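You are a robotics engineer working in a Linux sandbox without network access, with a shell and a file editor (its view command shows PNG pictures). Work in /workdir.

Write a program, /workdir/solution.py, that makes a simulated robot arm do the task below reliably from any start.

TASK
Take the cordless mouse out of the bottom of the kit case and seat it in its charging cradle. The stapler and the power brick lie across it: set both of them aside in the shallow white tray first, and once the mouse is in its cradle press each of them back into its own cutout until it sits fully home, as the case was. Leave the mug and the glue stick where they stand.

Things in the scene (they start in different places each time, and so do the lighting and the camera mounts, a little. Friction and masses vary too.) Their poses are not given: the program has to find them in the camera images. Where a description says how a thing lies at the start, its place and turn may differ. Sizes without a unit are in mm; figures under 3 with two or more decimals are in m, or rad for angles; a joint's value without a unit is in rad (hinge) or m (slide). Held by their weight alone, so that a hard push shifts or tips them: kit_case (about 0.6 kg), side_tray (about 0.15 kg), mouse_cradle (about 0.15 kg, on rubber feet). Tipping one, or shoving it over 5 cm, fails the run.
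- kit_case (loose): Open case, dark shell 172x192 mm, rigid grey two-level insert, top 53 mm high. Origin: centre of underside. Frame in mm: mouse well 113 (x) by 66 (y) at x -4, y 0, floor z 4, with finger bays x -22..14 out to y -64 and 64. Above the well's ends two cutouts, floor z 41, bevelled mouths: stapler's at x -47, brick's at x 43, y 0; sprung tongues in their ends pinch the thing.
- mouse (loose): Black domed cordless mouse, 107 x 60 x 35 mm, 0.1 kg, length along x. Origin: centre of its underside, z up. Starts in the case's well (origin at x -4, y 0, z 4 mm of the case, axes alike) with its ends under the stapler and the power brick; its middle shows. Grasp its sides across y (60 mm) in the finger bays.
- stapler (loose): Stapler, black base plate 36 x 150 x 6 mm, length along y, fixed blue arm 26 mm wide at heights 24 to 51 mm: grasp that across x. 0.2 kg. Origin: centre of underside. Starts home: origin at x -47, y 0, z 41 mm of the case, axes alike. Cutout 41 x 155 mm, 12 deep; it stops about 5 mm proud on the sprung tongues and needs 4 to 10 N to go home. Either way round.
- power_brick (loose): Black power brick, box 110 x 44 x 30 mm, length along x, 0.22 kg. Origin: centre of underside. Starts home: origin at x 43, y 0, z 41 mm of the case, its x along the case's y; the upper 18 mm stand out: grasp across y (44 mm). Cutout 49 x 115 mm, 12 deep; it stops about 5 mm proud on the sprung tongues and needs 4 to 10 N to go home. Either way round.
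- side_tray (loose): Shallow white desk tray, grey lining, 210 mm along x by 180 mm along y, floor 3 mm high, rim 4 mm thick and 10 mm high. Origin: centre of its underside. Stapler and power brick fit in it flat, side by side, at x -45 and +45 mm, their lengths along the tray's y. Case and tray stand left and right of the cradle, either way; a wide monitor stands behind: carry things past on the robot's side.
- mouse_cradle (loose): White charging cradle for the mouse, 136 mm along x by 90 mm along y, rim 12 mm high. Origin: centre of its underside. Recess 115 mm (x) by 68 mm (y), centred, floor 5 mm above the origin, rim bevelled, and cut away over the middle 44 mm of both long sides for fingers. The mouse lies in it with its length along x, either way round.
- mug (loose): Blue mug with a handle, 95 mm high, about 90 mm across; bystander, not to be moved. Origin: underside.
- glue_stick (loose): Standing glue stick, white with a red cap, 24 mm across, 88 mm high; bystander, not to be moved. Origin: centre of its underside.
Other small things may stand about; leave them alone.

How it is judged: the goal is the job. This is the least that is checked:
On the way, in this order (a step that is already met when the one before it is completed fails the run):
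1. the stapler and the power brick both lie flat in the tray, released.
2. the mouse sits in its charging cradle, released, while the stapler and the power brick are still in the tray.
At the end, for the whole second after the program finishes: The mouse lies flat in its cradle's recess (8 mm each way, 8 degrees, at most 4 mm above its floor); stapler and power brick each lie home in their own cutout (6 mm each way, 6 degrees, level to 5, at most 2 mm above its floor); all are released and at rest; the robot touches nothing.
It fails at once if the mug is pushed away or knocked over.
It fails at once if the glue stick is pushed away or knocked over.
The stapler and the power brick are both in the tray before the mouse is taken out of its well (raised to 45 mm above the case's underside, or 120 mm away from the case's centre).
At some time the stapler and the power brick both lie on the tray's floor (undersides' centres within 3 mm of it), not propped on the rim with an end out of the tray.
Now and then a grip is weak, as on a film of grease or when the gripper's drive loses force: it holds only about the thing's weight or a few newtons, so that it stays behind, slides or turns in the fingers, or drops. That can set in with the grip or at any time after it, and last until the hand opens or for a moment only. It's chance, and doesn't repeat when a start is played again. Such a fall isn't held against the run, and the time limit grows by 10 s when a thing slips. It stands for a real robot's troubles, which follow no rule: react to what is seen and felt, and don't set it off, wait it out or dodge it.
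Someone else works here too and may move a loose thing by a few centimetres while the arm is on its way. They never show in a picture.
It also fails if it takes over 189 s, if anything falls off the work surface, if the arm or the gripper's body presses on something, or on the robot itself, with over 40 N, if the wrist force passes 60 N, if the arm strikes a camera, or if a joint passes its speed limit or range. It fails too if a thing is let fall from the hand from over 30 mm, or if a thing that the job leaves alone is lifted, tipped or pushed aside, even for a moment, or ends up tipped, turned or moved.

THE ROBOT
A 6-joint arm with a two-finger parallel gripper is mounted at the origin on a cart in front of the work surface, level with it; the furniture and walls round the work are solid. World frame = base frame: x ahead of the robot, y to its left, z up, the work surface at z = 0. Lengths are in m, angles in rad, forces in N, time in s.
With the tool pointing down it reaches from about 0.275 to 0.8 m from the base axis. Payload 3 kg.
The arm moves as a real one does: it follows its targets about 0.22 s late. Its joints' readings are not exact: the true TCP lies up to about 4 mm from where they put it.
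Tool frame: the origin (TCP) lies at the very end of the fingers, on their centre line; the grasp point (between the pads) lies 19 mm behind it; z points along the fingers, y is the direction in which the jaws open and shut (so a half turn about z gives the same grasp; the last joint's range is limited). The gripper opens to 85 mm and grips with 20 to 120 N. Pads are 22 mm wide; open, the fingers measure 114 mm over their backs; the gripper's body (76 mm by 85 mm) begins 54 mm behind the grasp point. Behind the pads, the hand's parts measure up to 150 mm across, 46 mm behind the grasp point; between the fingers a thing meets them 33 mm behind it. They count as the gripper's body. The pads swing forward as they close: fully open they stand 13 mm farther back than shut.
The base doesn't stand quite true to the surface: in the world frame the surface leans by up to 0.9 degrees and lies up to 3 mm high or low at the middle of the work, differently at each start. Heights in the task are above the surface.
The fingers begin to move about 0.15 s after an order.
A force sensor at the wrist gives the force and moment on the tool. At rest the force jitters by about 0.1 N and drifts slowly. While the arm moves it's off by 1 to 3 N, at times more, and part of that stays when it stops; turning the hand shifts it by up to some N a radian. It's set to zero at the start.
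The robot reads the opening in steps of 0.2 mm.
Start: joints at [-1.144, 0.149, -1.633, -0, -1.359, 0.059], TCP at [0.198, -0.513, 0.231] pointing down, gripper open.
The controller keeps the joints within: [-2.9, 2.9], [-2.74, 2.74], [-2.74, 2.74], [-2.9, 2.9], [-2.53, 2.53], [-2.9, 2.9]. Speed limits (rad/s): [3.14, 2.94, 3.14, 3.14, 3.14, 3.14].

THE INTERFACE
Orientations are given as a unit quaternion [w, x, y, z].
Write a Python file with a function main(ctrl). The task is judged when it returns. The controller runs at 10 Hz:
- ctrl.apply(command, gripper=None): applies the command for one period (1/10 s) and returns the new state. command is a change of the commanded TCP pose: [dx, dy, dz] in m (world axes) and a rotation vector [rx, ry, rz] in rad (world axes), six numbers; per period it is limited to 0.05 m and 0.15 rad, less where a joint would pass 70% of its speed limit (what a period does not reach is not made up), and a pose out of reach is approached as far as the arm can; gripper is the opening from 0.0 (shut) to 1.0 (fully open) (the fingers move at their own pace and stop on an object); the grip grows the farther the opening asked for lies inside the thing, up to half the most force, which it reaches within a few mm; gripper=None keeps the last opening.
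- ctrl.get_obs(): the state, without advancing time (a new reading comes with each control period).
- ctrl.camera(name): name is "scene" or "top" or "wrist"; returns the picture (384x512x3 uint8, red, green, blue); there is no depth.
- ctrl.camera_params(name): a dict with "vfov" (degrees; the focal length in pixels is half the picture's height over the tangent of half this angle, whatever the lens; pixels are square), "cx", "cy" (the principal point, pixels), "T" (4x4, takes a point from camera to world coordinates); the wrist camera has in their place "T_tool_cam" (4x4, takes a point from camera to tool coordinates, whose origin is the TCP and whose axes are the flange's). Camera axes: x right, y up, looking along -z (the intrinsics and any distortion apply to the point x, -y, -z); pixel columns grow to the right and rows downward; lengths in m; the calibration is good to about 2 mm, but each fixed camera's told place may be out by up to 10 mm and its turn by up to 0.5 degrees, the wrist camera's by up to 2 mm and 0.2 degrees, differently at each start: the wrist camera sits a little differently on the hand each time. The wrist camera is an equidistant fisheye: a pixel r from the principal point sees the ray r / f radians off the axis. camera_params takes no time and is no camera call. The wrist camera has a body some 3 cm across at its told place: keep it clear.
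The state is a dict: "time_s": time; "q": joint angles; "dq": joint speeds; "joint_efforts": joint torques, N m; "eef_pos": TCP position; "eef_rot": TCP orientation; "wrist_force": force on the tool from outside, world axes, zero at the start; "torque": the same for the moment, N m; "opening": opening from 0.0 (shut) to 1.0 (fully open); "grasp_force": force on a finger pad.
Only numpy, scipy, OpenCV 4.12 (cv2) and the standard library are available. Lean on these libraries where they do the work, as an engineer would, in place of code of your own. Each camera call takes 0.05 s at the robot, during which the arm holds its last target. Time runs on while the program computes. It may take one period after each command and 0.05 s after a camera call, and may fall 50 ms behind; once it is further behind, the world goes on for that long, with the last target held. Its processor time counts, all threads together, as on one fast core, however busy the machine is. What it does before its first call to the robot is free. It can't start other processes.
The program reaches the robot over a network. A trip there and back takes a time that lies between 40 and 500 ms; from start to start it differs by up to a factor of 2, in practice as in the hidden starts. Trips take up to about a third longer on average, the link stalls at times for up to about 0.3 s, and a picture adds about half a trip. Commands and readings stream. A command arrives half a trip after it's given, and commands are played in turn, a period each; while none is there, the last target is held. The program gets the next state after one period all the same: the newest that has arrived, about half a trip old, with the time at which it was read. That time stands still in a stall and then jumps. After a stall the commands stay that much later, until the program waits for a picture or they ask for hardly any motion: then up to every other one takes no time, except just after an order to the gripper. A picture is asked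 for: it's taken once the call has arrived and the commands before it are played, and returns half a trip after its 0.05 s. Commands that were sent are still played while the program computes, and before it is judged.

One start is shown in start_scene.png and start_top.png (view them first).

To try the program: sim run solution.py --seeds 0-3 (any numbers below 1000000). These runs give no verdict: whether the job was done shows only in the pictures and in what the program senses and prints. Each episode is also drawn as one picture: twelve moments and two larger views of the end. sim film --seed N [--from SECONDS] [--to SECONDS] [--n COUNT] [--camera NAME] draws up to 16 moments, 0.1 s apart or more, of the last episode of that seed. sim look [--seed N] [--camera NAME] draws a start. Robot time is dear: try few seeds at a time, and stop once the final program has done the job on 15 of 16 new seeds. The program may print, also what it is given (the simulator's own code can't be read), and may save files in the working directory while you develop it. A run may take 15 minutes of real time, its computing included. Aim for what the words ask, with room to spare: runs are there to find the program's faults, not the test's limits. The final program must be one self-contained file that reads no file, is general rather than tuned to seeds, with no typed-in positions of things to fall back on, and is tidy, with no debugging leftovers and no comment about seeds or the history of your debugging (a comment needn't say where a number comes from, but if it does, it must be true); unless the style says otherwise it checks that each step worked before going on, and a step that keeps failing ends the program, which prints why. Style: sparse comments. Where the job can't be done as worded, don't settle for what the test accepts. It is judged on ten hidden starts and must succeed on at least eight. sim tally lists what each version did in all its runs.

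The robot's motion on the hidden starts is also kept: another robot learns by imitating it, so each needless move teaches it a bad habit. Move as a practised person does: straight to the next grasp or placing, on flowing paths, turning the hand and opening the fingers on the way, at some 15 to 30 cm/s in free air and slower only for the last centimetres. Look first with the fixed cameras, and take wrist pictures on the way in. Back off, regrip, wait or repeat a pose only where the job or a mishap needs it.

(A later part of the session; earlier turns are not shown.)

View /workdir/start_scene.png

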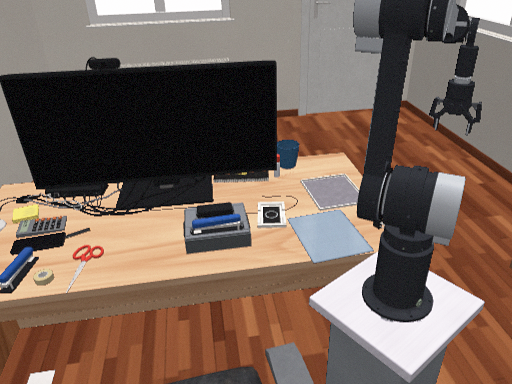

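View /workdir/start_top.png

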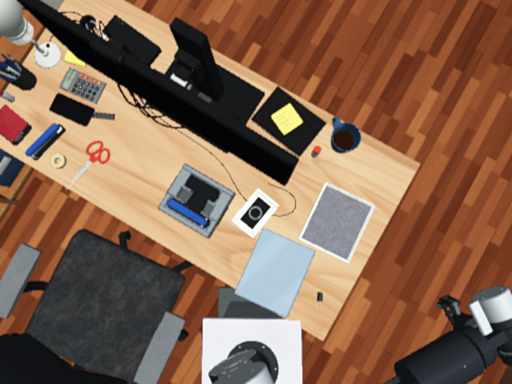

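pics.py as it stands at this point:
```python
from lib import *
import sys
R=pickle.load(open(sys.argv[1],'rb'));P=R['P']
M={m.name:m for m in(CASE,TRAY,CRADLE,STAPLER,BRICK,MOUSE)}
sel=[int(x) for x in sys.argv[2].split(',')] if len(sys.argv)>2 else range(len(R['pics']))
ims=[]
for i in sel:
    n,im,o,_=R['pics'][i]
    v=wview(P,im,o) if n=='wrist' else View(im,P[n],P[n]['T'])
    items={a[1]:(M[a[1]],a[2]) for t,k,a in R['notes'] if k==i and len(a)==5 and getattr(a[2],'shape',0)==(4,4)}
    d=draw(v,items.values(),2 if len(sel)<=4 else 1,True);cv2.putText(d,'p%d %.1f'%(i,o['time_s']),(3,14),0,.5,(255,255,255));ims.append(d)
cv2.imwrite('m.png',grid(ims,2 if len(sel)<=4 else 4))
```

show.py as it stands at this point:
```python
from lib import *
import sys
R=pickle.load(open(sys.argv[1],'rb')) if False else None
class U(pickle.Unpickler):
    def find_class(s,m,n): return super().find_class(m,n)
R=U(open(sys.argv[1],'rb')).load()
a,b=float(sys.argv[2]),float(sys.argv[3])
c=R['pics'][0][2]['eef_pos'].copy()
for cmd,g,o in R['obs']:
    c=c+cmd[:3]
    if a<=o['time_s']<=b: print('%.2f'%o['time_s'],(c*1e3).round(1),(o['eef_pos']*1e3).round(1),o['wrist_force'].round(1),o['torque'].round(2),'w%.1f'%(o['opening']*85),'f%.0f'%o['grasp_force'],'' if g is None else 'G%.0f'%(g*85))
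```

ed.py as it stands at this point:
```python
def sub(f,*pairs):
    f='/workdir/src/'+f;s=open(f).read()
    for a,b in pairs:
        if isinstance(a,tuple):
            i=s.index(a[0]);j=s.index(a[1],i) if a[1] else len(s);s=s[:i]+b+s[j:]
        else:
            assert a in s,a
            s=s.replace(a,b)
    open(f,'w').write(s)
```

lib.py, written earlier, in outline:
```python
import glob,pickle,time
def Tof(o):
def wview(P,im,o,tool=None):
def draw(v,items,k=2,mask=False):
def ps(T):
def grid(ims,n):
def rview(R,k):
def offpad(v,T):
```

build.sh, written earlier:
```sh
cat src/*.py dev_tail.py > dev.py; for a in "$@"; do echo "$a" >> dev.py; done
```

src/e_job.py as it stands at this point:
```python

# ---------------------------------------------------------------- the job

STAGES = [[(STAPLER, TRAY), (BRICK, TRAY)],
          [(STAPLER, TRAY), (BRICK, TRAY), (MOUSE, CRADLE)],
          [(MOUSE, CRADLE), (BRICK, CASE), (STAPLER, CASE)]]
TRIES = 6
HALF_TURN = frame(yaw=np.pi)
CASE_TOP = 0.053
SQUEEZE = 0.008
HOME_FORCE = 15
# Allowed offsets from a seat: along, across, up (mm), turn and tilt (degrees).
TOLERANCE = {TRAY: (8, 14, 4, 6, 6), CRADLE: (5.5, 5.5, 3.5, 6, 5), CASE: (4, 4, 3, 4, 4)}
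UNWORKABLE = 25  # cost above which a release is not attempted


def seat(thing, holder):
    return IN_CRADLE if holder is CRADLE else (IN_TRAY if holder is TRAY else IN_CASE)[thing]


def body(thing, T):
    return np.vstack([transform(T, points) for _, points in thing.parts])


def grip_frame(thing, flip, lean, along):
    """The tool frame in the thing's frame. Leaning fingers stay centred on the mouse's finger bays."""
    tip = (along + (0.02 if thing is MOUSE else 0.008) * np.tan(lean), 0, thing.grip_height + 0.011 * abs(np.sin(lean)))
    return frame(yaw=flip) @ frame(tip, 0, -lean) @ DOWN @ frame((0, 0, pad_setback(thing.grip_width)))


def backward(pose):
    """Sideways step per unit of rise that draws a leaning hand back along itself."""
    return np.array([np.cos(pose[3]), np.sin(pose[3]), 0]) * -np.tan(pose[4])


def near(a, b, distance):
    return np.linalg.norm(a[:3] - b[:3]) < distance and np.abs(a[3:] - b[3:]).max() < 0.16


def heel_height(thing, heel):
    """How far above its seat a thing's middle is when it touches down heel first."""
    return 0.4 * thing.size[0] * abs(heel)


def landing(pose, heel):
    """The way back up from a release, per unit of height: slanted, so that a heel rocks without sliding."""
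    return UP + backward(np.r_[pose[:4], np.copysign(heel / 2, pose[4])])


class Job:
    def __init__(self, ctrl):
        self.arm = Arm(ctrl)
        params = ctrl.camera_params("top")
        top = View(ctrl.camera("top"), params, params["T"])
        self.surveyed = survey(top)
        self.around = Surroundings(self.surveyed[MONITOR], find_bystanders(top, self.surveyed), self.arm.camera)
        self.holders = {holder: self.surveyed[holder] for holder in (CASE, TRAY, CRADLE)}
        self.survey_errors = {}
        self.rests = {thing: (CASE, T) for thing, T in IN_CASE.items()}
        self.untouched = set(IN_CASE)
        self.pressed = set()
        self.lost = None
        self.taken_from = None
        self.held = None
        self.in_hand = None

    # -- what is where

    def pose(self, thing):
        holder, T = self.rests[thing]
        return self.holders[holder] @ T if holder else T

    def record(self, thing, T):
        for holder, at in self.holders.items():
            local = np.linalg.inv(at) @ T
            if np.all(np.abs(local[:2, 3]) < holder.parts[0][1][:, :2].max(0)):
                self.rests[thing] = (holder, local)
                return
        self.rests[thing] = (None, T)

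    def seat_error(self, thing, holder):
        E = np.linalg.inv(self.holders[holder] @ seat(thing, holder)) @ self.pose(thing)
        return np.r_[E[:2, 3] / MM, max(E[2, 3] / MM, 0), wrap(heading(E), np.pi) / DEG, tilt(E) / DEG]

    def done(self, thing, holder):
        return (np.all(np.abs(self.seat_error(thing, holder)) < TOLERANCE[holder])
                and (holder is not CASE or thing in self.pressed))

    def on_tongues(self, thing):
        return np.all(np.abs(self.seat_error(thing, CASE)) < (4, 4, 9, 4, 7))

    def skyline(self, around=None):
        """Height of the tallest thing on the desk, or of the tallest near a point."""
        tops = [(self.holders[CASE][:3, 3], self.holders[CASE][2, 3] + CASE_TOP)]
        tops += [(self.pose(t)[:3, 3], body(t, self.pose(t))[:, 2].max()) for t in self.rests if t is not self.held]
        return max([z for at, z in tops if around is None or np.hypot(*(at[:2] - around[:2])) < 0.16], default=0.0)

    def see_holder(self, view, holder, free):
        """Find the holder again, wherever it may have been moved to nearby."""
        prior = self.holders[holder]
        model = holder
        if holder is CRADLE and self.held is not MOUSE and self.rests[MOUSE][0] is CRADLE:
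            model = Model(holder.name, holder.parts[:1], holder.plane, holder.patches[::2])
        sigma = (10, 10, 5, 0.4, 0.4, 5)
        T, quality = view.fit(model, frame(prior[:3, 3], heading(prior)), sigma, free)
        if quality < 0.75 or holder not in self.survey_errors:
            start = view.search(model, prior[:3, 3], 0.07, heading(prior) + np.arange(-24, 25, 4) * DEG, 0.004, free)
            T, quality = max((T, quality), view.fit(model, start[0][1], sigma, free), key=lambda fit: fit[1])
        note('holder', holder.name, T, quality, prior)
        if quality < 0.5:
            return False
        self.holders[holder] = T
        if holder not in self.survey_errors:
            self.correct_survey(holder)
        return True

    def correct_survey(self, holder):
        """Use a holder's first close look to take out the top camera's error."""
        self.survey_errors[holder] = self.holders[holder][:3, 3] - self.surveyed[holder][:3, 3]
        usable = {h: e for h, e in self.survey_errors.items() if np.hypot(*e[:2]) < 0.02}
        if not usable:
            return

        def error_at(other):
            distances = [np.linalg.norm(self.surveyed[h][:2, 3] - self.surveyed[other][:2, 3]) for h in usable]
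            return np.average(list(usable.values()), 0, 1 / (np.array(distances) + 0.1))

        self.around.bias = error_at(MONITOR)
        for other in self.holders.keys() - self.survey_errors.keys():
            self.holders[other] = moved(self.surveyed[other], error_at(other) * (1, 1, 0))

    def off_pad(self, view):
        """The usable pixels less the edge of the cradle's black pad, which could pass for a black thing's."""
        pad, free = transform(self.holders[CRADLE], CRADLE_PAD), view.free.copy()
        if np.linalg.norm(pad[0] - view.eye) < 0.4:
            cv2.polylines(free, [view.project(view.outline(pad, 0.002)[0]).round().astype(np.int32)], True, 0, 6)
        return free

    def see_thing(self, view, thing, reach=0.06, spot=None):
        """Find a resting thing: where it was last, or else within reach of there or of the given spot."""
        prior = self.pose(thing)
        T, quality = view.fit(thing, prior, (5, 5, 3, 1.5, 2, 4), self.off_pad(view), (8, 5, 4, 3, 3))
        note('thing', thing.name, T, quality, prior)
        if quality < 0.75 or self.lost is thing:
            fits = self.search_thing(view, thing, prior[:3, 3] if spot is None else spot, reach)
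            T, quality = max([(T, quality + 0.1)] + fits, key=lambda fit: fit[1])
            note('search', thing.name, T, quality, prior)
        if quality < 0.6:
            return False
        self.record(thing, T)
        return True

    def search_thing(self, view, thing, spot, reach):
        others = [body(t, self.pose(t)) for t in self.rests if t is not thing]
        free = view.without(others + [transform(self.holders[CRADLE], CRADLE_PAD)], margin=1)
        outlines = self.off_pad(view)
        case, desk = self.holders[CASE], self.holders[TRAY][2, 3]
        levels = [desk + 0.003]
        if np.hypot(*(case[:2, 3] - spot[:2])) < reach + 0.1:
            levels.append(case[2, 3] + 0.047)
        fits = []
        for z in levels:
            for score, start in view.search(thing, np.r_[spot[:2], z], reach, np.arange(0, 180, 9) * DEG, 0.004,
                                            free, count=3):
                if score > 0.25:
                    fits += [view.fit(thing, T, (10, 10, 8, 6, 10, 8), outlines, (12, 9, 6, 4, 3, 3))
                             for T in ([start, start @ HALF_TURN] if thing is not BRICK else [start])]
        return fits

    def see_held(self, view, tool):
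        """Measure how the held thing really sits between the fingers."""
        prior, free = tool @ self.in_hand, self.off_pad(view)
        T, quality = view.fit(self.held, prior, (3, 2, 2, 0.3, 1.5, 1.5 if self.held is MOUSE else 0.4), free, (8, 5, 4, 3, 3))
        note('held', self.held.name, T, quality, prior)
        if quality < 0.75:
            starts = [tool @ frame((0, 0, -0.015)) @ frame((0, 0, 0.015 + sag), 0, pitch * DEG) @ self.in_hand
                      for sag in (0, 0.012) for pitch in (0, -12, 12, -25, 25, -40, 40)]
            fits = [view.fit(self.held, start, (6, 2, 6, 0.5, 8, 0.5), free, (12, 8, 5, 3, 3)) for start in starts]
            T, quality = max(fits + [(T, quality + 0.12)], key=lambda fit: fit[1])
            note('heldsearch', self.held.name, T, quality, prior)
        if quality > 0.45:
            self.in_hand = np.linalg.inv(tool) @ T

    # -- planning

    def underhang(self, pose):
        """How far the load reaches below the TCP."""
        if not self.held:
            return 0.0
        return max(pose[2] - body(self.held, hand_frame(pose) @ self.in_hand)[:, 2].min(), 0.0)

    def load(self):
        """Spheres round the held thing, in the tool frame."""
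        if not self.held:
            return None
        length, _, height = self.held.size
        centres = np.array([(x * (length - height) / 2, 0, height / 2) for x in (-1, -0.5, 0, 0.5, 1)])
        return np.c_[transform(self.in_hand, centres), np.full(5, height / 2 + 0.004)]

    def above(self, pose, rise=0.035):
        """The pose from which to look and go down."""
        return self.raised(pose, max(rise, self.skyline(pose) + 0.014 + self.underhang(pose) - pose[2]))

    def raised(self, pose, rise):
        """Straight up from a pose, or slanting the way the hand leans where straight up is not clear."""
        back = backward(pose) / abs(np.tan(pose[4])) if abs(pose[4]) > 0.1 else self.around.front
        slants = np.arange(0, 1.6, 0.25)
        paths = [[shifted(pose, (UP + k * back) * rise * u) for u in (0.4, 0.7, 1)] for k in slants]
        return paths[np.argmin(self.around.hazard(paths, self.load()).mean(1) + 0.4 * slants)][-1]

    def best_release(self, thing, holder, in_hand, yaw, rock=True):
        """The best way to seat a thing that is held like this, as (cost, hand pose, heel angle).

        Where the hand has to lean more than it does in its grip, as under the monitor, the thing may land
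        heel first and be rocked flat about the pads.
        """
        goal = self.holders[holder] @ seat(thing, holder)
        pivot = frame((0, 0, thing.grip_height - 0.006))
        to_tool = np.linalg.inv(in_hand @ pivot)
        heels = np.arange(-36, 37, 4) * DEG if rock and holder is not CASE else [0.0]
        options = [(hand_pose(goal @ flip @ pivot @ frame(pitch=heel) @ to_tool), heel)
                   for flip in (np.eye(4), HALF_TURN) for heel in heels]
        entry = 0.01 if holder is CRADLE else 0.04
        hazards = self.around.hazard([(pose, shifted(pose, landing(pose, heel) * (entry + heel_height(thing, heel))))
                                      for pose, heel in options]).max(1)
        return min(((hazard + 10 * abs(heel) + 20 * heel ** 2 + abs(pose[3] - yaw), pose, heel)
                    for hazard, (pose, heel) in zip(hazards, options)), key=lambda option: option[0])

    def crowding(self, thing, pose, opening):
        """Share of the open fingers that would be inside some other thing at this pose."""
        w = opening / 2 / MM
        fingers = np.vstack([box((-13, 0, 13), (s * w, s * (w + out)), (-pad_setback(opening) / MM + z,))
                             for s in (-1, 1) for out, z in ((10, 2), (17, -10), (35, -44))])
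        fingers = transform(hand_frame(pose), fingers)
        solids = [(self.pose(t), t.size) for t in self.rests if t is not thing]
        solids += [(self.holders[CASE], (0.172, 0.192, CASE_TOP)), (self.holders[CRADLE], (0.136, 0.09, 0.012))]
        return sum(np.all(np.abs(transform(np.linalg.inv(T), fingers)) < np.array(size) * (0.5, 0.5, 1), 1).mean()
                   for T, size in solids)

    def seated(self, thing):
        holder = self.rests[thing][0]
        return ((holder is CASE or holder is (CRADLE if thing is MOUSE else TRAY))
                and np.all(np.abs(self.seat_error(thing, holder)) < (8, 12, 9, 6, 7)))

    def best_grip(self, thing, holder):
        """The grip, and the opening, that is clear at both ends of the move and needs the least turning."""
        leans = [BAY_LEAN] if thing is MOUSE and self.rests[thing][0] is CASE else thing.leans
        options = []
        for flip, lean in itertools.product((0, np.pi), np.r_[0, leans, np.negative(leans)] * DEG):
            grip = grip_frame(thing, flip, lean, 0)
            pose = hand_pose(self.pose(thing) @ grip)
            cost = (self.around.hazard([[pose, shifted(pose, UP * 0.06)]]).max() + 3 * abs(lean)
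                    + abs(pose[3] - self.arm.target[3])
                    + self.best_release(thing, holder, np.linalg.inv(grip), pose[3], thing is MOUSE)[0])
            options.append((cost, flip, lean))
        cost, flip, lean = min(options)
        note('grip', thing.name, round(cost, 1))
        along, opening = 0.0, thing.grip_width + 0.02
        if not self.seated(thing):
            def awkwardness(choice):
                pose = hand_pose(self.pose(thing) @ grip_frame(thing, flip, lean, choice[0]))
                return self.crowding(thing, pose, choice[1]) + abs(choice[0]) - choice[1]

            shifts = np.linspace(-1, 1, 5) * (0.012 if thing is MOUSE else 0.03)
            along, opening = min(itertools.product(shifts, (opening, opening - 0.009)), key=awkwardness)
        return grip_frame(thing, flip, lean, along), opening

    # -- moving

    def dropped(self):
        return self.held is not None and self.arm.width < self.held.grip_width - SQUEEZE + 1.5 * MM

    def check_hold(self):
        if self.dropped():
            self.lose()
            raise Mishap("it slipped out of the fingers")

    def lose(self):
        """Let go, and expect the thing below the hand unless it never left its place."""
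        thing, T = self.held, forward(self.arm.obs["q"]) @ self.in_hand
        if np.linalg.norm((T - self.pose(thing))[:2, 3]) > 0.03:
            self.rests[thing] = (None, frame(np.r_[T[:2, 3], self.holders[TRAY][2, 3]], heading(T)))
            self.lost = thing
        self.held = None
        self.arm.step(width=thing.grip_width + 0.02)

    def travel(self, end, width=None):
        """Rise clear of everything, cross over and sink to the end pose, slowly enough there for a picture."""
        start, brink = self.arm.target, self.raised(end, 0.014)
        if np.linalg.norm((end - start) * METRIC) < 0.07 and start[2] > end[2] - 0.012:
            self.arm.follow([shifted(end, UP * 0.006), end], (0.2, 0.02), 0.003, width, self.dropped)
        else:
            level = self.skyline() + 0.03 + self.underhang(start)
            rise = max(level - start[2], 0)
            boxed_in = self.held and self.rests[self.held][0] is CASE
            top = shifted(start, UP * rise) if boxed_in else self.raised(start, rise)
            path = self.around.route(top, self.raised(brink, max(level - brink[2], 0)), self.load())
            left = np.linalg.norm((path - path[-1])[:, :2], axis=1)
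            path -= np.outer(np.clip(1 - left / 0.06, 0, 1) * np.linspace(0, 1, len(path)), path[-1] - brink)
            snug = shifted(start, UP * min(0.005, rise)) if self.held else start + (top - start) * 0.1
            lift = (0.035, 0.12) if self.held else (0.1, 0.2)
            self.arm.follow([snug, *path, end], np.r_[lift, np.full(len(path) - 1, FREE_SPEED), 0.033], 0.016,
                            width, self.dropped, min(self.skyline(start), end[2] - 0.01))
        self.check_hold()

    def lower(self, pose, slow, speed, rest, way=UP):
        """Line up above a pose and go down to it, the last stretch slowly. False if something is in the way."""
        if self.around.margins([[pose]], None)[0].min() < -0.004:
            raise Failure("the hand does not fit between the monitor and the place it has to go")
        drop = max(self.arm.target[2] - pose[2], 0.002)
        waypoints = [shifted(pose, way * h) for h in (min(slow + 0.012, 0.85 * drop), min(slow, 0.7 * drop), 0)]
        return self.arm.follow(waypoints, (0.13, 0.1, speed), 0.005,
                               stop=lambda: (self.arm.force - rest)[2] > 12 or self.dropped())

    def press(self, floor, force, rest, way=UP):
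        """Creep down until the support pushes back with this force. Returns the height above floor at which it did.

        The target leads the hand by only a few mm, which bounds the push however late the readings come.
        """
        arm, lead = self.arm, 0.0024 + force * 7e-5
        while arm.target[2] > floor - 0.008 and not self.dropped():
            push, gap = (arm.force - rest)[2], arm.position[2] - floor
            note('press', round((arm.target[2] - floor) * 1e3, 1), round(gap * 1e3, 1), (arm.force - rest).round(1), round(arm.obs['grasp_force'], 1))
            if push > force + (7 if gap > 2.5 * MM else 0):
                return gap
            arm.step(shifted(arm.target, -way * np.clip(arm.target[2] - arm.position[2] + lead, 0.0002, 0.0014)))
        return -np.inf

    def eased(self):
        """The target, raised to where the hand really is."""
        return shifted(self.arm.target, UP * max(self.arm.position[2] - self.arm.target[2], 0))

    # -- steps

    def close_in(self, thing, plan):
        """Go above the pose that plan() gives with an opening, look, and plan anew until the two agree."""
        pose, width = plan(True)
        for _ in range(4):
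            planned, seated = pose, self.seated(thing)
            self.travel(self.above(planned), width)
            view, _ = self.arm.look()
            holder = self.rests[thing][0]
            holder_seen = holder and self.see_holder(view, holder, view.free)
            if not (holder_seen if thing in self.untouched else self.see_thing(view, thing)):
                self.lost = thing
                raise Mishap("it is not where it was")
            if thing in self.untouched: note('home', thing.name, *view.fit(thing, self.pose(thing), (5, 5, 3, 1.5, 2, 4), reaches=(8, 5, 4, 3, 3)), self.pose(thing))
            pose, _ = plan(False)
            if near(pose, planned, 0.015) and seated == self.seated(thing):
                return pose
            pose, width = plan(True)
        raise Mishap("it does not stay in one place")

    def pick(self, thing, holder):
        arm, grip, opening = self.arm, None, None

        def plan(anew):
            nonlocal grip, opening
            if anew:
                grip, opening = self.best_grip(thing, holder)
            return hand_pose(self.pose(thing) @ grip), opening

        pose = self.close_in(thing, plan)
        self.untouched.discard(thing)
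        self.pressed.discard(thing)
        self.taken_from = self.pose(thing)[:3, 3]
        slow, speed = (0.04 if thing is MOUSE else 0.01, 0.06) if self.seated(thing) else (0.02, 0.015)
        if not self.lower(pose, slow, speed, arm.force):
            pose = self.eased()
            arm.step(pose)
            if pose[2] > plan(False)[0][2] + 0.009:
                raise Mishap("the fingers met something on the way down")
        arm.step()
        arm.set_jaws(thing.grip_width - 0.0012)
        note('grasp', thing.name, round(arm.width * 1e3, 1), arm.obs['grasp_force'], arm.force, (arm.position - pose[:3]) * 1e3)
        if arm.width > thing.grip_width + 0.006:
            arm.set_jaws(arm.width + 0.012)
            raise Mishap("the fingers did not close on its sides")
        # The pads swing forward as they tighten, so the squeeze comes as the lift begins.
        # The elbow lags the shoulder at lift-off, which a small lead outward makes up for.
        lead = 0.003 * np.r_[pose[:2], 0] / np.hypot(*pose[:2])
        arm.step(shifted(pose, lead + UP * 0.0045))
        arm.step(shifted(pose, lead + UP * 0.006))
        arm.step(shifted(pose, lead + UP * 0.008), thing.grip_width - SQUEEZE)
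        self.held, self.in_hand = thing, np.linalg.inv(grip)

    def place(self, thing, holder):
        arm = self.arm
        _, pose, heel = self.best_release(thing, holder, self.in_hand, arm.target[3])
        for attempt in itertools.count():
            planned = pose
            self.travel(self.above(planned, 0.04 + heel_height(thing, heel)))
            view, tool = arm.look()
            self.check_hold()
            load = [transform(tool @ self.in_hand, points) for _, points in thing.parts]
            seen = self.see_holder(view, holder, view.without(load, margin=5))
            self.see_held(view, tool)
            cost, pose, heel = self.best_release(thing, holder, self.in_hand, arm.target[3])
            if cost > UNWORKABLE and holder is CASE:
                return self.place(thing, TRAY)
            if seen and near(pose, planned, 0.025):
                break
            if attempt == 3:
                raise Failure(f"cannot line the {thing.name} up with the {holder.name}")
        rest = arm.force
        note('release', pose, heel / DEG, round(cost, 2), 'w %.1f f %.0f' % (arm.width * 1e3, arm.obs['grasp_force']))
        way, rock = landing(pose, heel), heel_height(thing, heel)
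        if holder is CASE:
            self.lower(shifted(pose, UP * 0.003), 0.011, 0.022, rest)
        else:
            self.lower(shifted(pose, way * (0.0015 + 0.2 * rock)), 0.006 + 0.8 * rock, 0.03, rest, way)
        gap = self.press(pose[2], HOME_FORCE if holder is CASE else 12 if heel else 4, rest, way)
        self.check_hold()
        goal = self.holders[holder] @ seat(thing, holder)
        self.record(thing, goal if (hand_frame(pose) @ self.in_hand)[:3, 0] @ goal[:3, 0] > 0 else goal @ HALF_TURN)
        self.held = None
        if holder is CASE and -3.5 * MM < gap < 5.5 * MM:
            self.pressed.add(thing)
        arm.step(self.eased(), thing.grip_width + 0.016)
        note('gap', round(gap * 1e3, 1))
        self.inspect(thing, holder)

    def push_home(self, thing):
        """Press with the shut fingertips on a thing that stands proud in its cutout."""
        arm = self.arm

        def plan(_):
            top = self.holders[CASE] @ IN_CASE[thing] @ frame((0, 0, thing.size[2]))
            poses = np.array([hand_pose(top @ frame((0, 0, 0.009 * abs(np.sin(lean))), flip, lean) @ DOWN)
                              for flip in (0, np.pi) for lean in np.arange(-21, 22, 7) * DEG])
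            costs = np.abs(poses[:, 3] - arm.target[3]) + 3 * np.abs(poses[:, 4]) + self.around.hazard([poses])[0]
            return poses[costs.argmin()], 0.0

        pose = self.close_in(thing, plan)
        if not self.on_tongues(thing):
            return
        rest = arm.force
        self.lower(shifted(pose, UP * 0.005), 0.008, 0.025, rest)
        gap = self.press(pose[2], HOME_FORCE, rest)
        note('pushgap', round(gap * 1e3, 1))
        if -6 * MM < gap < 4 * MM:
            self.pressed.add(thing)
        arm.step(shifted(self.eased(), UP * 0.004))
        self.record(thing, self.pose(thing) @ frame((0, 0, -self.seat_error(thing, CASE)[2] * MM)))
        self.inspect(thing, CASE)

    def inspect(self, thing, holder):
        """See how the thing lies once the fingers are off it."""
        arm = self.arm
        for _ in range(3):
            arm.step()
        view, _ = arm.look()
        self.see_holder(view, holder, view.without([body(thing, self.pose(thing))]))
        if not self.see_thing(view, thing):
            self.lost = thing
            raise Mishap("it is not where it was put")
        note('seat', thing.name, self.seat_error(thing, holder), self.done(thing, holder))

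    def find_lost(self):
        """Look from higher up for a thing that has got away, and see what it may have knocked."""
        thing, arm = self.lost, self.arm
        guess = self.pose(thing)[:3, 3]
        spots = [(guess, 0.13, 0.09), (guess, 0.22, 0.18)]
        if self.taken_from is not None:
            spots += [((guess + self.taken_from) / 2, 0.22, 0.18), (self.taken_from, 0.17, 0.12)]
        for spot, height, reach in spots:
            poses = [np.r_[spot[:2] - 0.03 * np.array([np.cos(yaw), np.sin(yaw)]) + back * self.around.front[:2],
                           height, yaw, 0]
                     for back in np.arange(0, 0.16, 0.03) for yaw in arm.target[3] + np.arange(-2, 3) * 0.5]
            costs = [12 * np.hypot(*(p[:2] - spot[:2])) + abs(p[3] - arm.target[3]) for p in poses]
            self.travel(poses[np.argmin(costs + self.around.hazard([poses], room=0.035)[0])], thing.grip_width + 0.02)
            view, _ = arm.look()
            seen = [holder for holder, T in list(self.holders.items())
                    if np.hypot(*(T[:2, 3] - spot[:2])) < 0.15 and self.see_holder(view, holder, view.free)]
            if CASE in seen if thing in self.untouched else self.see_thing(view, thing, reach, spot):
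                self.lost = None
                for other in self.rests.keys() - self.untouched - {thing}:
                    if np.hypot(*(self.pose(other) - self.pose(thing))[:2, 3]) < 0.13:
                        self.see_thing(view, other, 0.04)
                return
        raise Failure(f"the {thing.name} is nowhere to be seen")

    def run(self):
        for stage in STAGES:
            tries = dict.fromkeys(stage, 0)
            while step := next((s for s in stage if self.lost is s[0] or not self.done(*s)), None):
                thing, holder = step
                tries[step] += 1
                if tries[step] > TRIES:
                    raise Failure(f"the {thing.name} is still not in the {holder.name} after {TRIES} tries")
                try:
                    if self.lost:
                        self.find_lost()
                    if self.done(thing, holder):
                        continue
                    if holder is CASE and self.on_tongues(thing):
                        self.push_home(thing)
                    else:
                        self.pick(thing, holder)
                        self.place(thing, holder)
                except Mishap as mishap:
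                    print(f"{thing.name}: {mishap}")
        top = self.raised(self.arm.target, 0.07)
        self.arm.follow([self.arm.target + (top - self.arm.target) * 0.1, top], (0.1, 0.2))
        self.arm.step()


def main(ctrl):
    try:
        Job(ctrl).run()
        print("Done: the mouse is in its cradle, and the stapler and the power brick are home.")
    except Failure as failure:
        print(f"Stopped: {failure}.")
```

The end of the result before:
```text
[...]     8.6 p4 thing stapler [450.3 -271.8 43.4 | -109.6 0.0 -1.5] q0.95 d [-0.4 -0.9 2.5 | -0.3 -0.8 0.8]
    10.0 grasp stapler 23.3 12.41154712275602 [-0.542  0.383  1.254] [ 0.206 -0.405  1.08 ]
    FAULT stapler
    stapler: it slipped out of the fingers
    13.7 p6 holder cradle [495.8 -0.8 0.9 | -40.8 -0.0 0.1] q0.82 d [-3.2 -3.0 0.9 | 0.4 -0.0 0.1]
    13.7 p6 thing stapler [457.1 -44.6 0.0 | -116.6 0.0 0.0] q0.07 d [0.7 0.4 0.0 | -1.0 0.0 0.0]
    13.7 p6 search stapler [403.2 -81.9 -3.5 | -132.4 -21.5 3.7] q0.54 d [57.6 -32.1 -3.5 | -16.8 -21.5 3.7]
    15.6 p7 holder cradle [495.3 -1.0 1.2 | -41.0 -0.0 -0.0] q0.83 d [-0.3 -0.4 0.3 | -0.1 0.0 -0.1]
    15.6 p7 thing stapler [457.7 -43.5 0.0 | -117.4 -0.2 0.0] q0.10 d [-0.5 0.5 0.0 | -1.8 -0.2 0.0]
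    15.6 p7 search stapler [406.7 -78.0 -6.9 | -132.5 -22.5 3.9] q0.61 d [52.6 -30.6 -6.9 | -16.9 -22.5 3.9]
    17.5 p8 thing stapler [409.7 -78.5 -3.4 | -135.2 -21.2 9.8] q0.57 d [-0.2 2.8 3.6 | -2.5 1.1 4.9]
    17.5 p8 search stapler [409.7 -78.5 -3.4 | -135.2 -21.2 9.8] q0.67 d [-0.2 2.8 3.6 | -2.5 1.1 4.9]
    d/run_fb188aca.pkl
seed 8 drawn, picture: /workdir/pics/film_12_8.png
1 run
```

```bash
cd /workdir; python3 pics.py d/run_fb188aca.pkl 3,6,7,8; python3 show.py d/run_fb188aca.pkl 4.4 6; sim film --seed 8 --from 11.3 --to 12.8 --n 12 --camera top
```

View /workdir/m.png

```text
4.49 [ 449.8 -271.8   59.1] [ 449.9 -272.3   60.1] [-0.   0.2  0.1] [0.02 0.02 0.01] w24.9 f0 
4.59 [ 452.3 -273.4   63.6] [ 449.9 -272.2   60.1] [-1.3  0.9  5. ] [0.06 0.16 0.02] w23.3 f13 
4.67 [ 452.3 -273.4   65.1] [ 449.9 -272.3   60.1] [-1.3  0.8  5. ] [0.06 0.16 0.01] w23.3 f13 
4.79 [ 452.3 -273.4   67.1] [ 449.9 -272.3   60.1] [-1.3  0.7  5. ] [0.04 0.16 0.02] w23.3 f13 G16
4.89 [ 452.3 -273.4   69.6] [ 449.9 -272.2   60.2] [ 0.6  0.1 -3.9] [-0.07 -0.11  0.01] w23.3 f12 G27
4.99 [ 452.3 -273.4   73.4] [ 449.7 -272.1   61.6] [-0.6  0.3 -6. ] [-0.03  0.02  0.01] w22.4 f59 
5.09 [ 452.3 -273.4   82.2] [ 450.1 -272.4   63.6] [-0.5  0.5  0.5] [ 0.   -0.01 -0.01] w25.9 f0 
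5.18 [ 452.3 -273.4   94.2] [ 450.9 -272.8   65.6] [-0.3  0.2 -0.5] [-0.01 -0.01  0.  ] w27.2 f0 
5.29 [ 452.4 -273.2  106. ] [ 451.  -272.8   71. ] [-0.5  1.  -0.9] [-0.   -0.02  0.  ] w27.2 f0 
5.38 [ 452.4 -269.7  114.4] [ 451.5 -273.1   78.7] [-0.9 -0.3 -1.5] [-0.01 -0.    0.01] w27.2 f0 
5.49 [ 452.7 -258.7  118.9] [ 452.3 -273.5   92.2] [-0.4  0.3 -0.3] [ 0. -0.  0.] w27.2 f0 
5.59 [ 453.1 -236.4  119. ] [ 452.5 -272.9  103.2] [-0.4 -0.3  0.3] [-0.03  0.01  0.01] w27.2 f0 
5.69 [ 453.7 -208.9  119. ] [ 453.4 -268.6  112. ] [-0.9  0.  -0.9] [-0.04  0.04 -0.  ] w27.2 f0 G16
5.78 [ 454.3 -181.1  119. ] [ 456.5 -261.   119. ] [ 0.7 -0.6  0.9] [-0.07 -0.04 -0.  ] w27.2 f0 
5.89 [ 454.8 -153.3  119. ] [ 457.6 -239.6  122. ] [-0.6  0.3 -0.1] [-0.04  0.01  0.01] w23.8 f0 
5.99 [ 455.4 -125.6  119. ] [ 457.8 -215.4  122.6] [ 0.9 -1.3 -1.2] [-0.02  0.02  0.01] w16.4 f0 
picture: /workdir/pics/part_2_8.png
```

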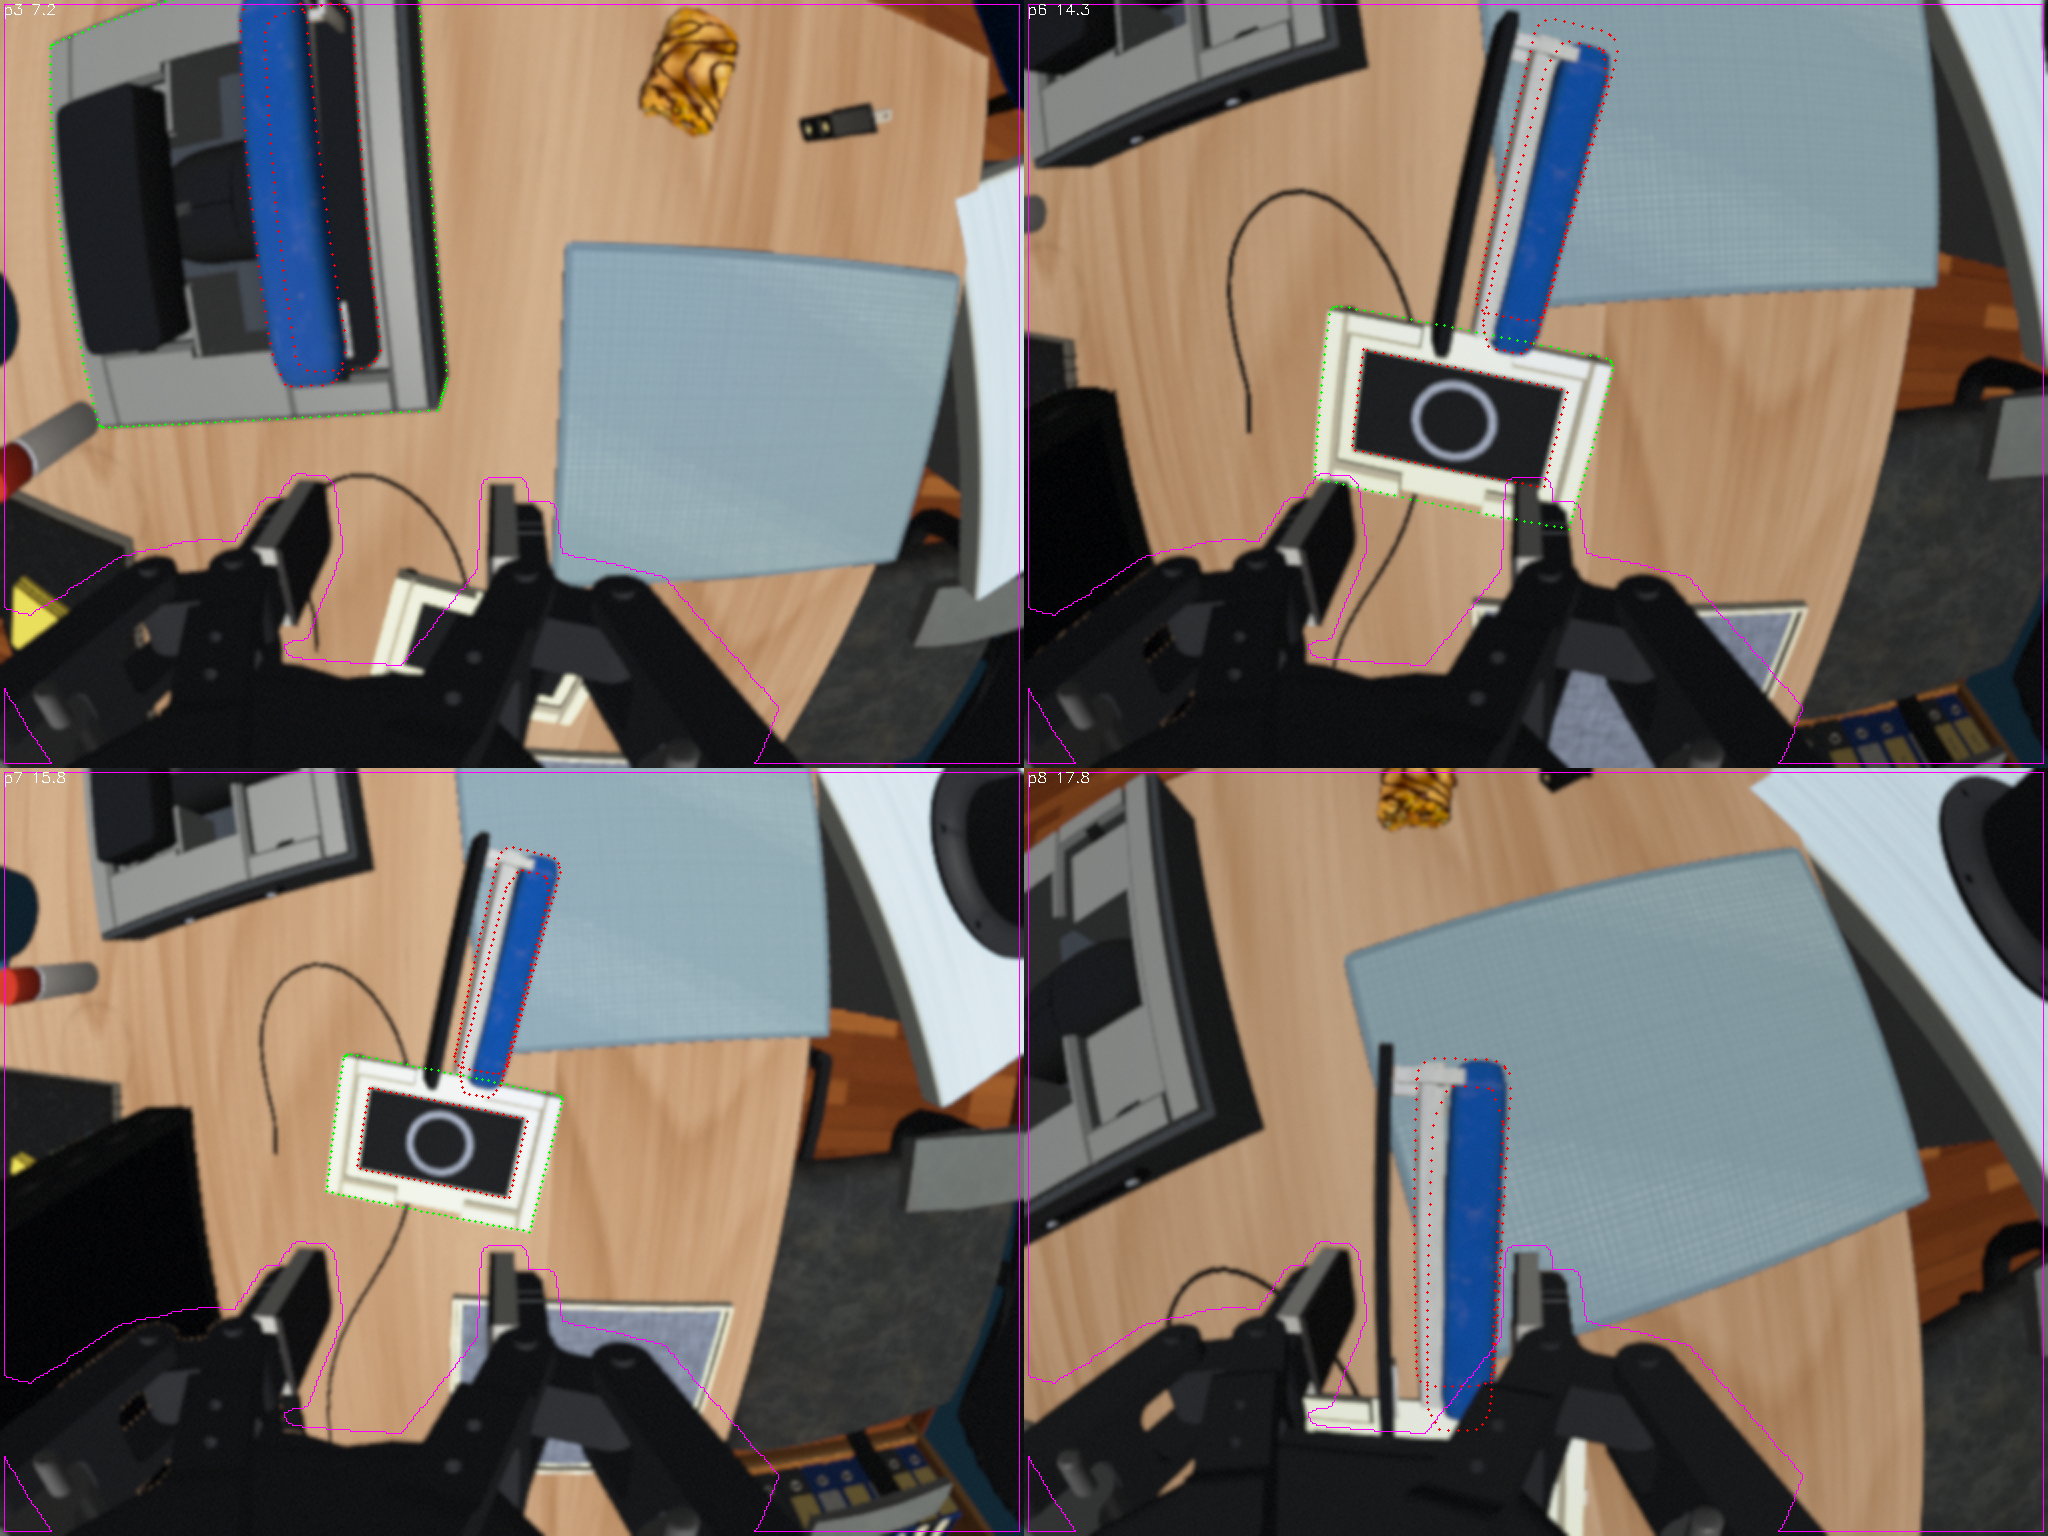

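```bash
cd /workdir; python3 - <<'E'
from ed import sub
sub('e_job.py',
(("        fits = []\n        for z in levels","    def see_held("),'''        fits = []
        for z in levels:
            for score, start in view.search(thing, np.r_[spot[:2], z], reach, np.arange(0, 180, 9) * DEG, 0.004,
                                            free, count=2 if thing is STAPLER else 3):
                if score > 0.25:
                    fits += [view.fit(thing, T, (10, 10, 8, 6, 8, 8), outlines, (12, 9, 6, 4, 3, 3))
                             for T in resting_poses(thing, start, view.eye)]
        return [(T, quality) for T, quality in fits if body(thing, T)[:, 2].min() > desk - 0.011]

'''),
("def grip_frame(",'''def resting_poses(thing, upright, eye):
    """The ways a thing may lie that look like this upright pose at first sight."""
    poses = [upright] if thing is BRICK else [upright, upright @ HALF_TURN]
    if thing is STAPLER:
        sight = upright[:3, 3] + UP * thing.plane - eye
        arm = eye + sight * (1 - 0.026 / sight[2])
        poses += [frame(arm, heading(T)) @ twist((0, 0, 0, roll, 0, 0)) @ frame((0, 0, -0.037))
                  for T in poses for roll in (-96 * DEG, 96 * DEG)]
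    return poses


def grip_frame('''),
("            T, quality = max([(T, quality + 0.1)] + fits, key=lambda fit: fit[1])","            T, quality = max([(T, quality + 0.08)] + fits, key=lambda fit: fit[1])"),
("        if quality < 0.6:\n            return False\n        self.record","        if quality < 0.68:\n            return False\n        self.record"),
("    def on_tongues(",'''    def toppled(self, thing):
        return thing is STAPLER and tilt(self.pose(thing)) > 55 * DEG

    def on_tongues('''),
("            nonlocal grip, opening\n","            nonlocal grip, opening\n            if self.toppled(thing):\n                raise Mishap(\"it lies on its side\")\n"),
("else (0.02, 0.015)","else (0.032, 0.018)"),
("    def inspect(",'''    def set_upright(self, thing):
        """Bear down on the upper edge of the toppled stapler's base plate and draw it over onto its base."""
        arm, plate = self.arm, thing.size[1]

        def plan(_):
            if not self.toppled(thing):
                raise Mishap("it is upright after all")
            T = self.pose(thing)
            edge = transform(T, np.array([0, np.copysign(plate / 2, T[2, 1]), 0.003]))
            return self.fingertip_pose(frame(edge, heading(T))), 0.0

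        pose = self.close_in(thing, plan)
        rest, T = arm.force, self.pose(thing)
        away = np.cross(UP, T[:3, 0])
        away *= -np.sign(away @ T[:3, 2]) / np.linalg.norm(away)
        self.lower(shifted(pose, UP * 0.004), 0.012, 0.02, rest)
        if np.isinf(self.press(pose[2], 4, rest)):
            raise Mishap("the fingertips missed its base plate")
        top = shifted(self.eased(), -UP * 0.0015)
        arc = [shifted(top, away * (0.007 + plate * np.sin(a)) - UP * plate * (1 - np.cos(a)))
               for a in np.arange(0, 61, 10) * DEG]
        if arm.follow([top, *arc], 0.025, stop=lambda: np.linalg.norm(arm.force - rest) > 30):
            arm.follow([shifted(arm.target, away * 0.025 + UP * 0.004)], 0.05)
        else:
            arm.step(self.eased())
        self.record(thing, frame(np.r_[T[:2, 3] + away[:2] * plate / 2, body(thing, T)[:, 2].min()], heading(T)))

    def inspect('''),
(("        def plan(_):\n            top = self.holders[CASE]","        pose = self.close_in(thing, plan)\n        if not self.on_tongues"),'''        def plan(_):
            return self.fingertip_pose(self.holders[CASE] @ IN_CASE[thing] @ frame((0, 0, thing.size[2]))), 0.0

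'''),
("    # -- moving\n",'''    def fingertip_pose(self, spot):
        """The best hand pose that sets the shut fingertips on the origin of this frame."""
        poses = np.array([hand_pose(spot @ frame((0, 0, 0.009 * abs(np.sin(lean))), flip, lean) @ DOWN)
                          for flip in (0, np.pi) for lean in np.arange(-21, 22, 7) * DEG])
        costs = np.abs(poses[:, 3] - self.arm.target[3]) + 3 * np.abs(poses[:, 4]) + self.around.hazard([poses])[0]
        return poses[costs.argmin()]

    # -- moving
'''),
("                    if holder is CASE and self.on_tongues(thing):","                    if self.toppled(thing):\n                        self.set_upright(thing)\n                    elif holder is CASE and self.on_tongues(thing):"))
E
cat > t10.py <<'E'
from lib import *
R=pickle.load(open('d/run_fb188aca.pkl','rb'));P=R['P']
import lib;lib.note=lambda *a:print(a[0],ps(a[2]),a[3])
j=Job.__new__(Job);S=survey(View(R['pics'][0][1],P['top'],P['top']['T']));j.holders={h:S[h] for h in(CASE,TRAY,CRADLE)};j.rests={t:(CASE,T) for t,T in IN_CASE.items()};j.lost=STAPLER
ims=[]
for k in(6,7,8):
    j.rests[STAPLER]=(None,frame((.457,-.044,0),-116*DEG));v=rview(R,k);t=time.time();print(j.see_thing(v,STAPLER,.09),time.time()-t);ims.append(draw(v,[(STAPLER,j.pose(STAPLER))],1))
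cv2.imwrite('m.png',grid(ims,3))
E
OMP_NUM_THREADS=1 python3 t10.py;  sh build.sh 'FAULT=[(1,12,3),(3,14,3)]' && cat fault.py >> dev.py && sim run dev.py --seeds 8 2>&1 | grep -v ' grip \| home '
```

```text
thing [455.4 -44.1 0.1 | -116.2 0.1 0.0] 0.056962025316455694
search [436.0 -90.8 34.4 | 46.2 21.5 -101.6] 0.7841409691629956
True 0.12136149406433105
thing [456.9 -43.8 -0.0 | -116.4 0.0 0.0] 0.10526315789473684
search [434.5 -92.7 33.8 | 46.3 22.2 -101.1] 0.8502202643171806
True 0.11793923377990723
thing [457.0 -44.0 0.0 | -116.0 0.0 0.0] 0.0
search [432.2 -93.7 30.4 | -131.8 -2.8 102.2] 0.7666666666666667
True 0.12091684341430664
seed 8: ran (71.68 s, 0.62 s of it while the program computed)
  peaks (forces smoothed over 0.04 s; joint_speed as a share of its limit): {'wrist_N': 33.53, 'joint_speed': 0.41}; upsets: ['side_tray was moved 16 mm at 14.5 s']
  printed:
    2.7 p2 holder kit case [494.0 -287.6 -1.1 | -19.7 0.1 0.0] q0.86 d [-2.7 10.2 -1.1 | 0.2 0.1 0.0]
    4.5 grasp stapler 24.9 0.09744441353625319 [-0.047  0.251  0.04 ] [ 0.044 -0.506  1.101]
    FAULT stapler
    stapler: it slipped out of the fingers
    7.7 p3 holder cradle [496.3 -1.5 0.4 | -40.6 0.0 -0.1] q0.75 d [-2.3 -3.2 0.4 | 0.6 0.0 -0.1]
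    7.7 p3 thing stapler [457.9 -46.0 -0.1 | -113.8 -0.5 0.0] q0.13 d [-3.3 -4.9 -0.1 | 1.6 -0.5 0.0]
    7.7 p3 search stapler [462.4 -85.6 6.0 | -134.2 3.0 -0.1] q0.92 d [30.6 16.1 6.0 | -18.8 3.0 -0.1]
    9.3 p4 thing stapler [462.3 -85.1 4.7 | -134.1 4.7 -0.7] q0.95 d [-0.3 -0.4 -1.3 | 0.1 1.7 -0.5]
    12.1 grasp stapler 23.8 2.8263584221713245 [ 1.753 -0.967  0.051] [-0.001 -0.275  0.8  ]
    15.3 p5 holder tray [506.6 231.7 -0.8 | -32.5 0.0 -0.1] q1.00 d [1.6 12.5 -0.8 | 0.3 0.0 -0.1]
    15.3 p5 held stapler [460.7 244.8 54.5 | -123.0 -0.5 -0.3] q0.84 d [-0.2 -0.3 3.9 | -0.1 -0.5 -0.3]
    15.3 release [ 0.469  0.256  0.017 -2.137 -0.006] 0.0 0.01 w 22.4 f 59
    17.3 gap 2.0
    17.6 p6 holder tray [506.8 231.9 -1.4 | -32.5 0.0 -0.1] q1.00 d [0.1 0.3 -0.6 | -0.0 -0.0 0.1]
    17.6 p6 thing stapler [469.8 255.9 0.9 | -122.5 -0.5 -0.4] q0.98 d [-0.4 0.9 -0.7 | 0.0 -0.4 -0.4]
    17.6 seat stapler [-0.366  0.873  0.     0.021  0.557] True
    21.3 p7 holder kit case [494.2 -287.7 0.3 | -19.8 0.2 -0.3] q0.88 d [0.2 -0.1 1.5 | -0.1 0.1 -0.3]
    22.7 grasp power brick 43.4 18.361561596393585 [-2.518 -1.256  6.989] [-0.601 -2.012  1.296]
    FAULT power brick
    power brick: it slipped out of the fingers
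    26.1 p9 holder cradle [496.2 -1.4 0.5 | -40.6 -0.0 -0.0] q0.89 d [-0.2 -0.0 0.1 | -0.1 -0.0 0.0]
    26.1 p9 thing power brick [470.8 -30.8 -1.5 | -116.6 0.2 0.1] q0.23 d [0.1 -0.8 -0.1 | 0.4 0.2 0.1]
    26.1 p9 search power brick [452.9 -104.9 -0.9 | 58.8 0.4 -0.5] q0.98 d [74.2 16.9 0.5 | 175.8 0.4 -0.5]
    28.1 p10 thing power brick [453.1 -104.2 -0.5 | 58.7 0.4 -0.3] q0.99 d [0.7 0.2 0.4 | -0.1 0.0 0.2]
    30.6 grasp power brick 43.4 18.78571629524231 [-1.338  0.876 10.961] [-0.038 -0.874  0.797]
    33.6 p11 holder tray [505.9 232.1 -1.3 | -32.5 0.1 -0.1] q0.99 d [-0.9 -0.3 0.1 | -0.0 0.0 -0.0]
    33.6 p11 held power brick [544.2 205.2 69.2 | 57.5 0.8 0.1] q0.98 d [0.4 -0.5 0.2 | 0.0 0.5 0.0]
    33.6 release [ 0.543  0.208  0.014 -2.139 -0.008] 0.0 0.0 w 42.5 f 61
    35.5 gap 1.7
    35.8 p12 holder tray [506.3 232.3 -0.9 | -32.5 0.1 -0.1] q1.00 d [0.2 0.3 0.4 | 0.0 0.0 -0.0]
    35.8 p12 thing power brick [544.0 208.3 2.4 | 57.3 0.5 0.1] q1.00 d [0.1 0.3 0.4 | -0.2 0.3 -0.0]
    35.8 seat power brick [-0.089 -0.336  0.383 -0.199  0.34 ] True
    39.5 p13 holder kit case [495.1 -286.5 -0.5 | -19.4 0.2 -0.0] q0.99 d [0.5 1.4 -0.8 | 0.4 -0.1 0.3]
    41.3 grasp mouse 56.6 3.383380326662291 [-0.546  0.475  4.363] [-0.323 -1.099  1.242]
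    44.2 p14 holder cradle [497.0 -1.1 1.3 | -40.7 -0.0 -0.0] q0.85 d [0.4 0.8 0.8 | -0.0 0.0 0.0]
    44.2 p14 held mouse [495.1 -2.6 52.2 | -40.4 -0.2 0.0] q0.85 d [-0.2 0.5 -0.2 | 0.2 -0.1 0.0]
    44.2 release [ 0.5   -0.004  0.012 -0.713  0.156] 0.0 0.0 w 53.1 f 61
    46.2 gap 0.1
    46.5 p15 holder cradle [496.9 -1.0 0.9 | -40.4 0.0 -0.0] q0.92 d [-0.2 0.0 -0.5 | 0.3 0.1 -0.0]
    46.5 p15 thing mouse [497.7 -1.1 5.3 | -40.7 0.2 -0.1] q0.86 d [0.6 0.4 -0.6 | -0.3 0.2 -0.1]
    46.5 seat mouse [ 0.628  0.445  0.    -0.263  0.19 ] True
    49.2 p16 holder tray [506.3 232.0 -1.2 | -32.5 0.2 -0.1] q1.00 d [0.1 -0.2 -0.3 | 0.0 0.1 -0.0]
    49.2 p16 thing power brick [544.2 208.4 2.2 | 57.4 0.1 -0.2] q1.00 d [0.3 0.0 0.2 | 0.1 -0.4 -0.3]
    50.8 grasp power brick 43.4 18.446726202964783 [-0.921  0.751  9.344] [-0.116  0.845  1.25 ]
    54.5 p17 holder kit case [495.0 -287.0 0.1 | -19.5 0.0 -0.2] q0.85 d [0.0 -0.5 0.6 | -0.1 -0.2 -0.2]
    54.5 p17 held power brick [532.7 -300.2 85.7 | 70.6 0.4 0.2] q0.98 d [-0.9 -0.4 -0.3 | -0.0 0.3 -0.0]
    54.5 release [ 0.535 -0.3    0.054 -1.91  -0.002] 0.0 0.0 w 42.3 f 62
    57.1 gap 1.0
    57.4 p18 holder kit case [495.1 -286.9 -0.2 | -19.4 0.0 -0.2] q0.86 d [0.1 0.1 -0.3 | 0.0 0.0 -0.0]
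    57.4 p18 thing power brick [535.6 -301.1 41.4 | 70.5 0.1 0.2] q0.96 d [-0.1 0.1 0.7 | -0.0 -0.1 0.2]
    57.4 seat power brick [ 0.102 -0.067  0.665 -0.036  0.219] True
    60.9 p19 holder tray [506.3 231.6 -1.6 | -32.5 -0.0 -0.1] q0.97 d [0.2 -0.4 -0.4 | -0.0 -0.2 0.0]
    60.9 p19 thing stapler [469.5 255.8 -1.6 | -122.4 -0.4 -0.3] q0.96 d [-0.3 0.1 -2.3 | 0.1 0.1 0.0]
    62.4 grasp stapler 26.1 0.0 [-0.01   0.635 -0.122] [0.064 0.135 1.212]
    66.3 p21 holder kit case [492.7 -286.3 -1.4 | -19.4 0.0 -0.1] q0.85 d [-2.4 -0.2 -1.2 | 0.1 -0.0 0.1]
    66.3 p21 held stapler [451.2 -270.8 90.2 | -109.5 -0.6 -0.2] q0.96 d [0.2 0.3 2.4 | -0.0 -0.3 -0.2]
    66.3 release [ 0.448 -0.27   0.056 -1.908 -0.003] 0.0 0.0 w 22.4 f 59
    69.0 gap 1.3
    69.2 p22 holder kit case [492.7 -286.5 -1.1 | -19.1 0.0 -0.1] q0.84 d [0.1 -0.3 0.3 | 0.2 0.0 0.0]
    69.2 p22 thing stapler [448.9 -271.1 40.7 | -109.4 -0.1 -0.5] q0.94 d [-0.2 0.6 0.8 | -0.2 0.0 -0.5]
    69.2 seat stapler [-0.177  0.585  0.848 -0.237  0.474] True
    Done: the mouse is in its cradle, and the stapler and the power brick are home.
    d/run_fb188aca.pkl
seed 8 drawn, picture: /workdir/pics/film_13_8.png
1 run
```

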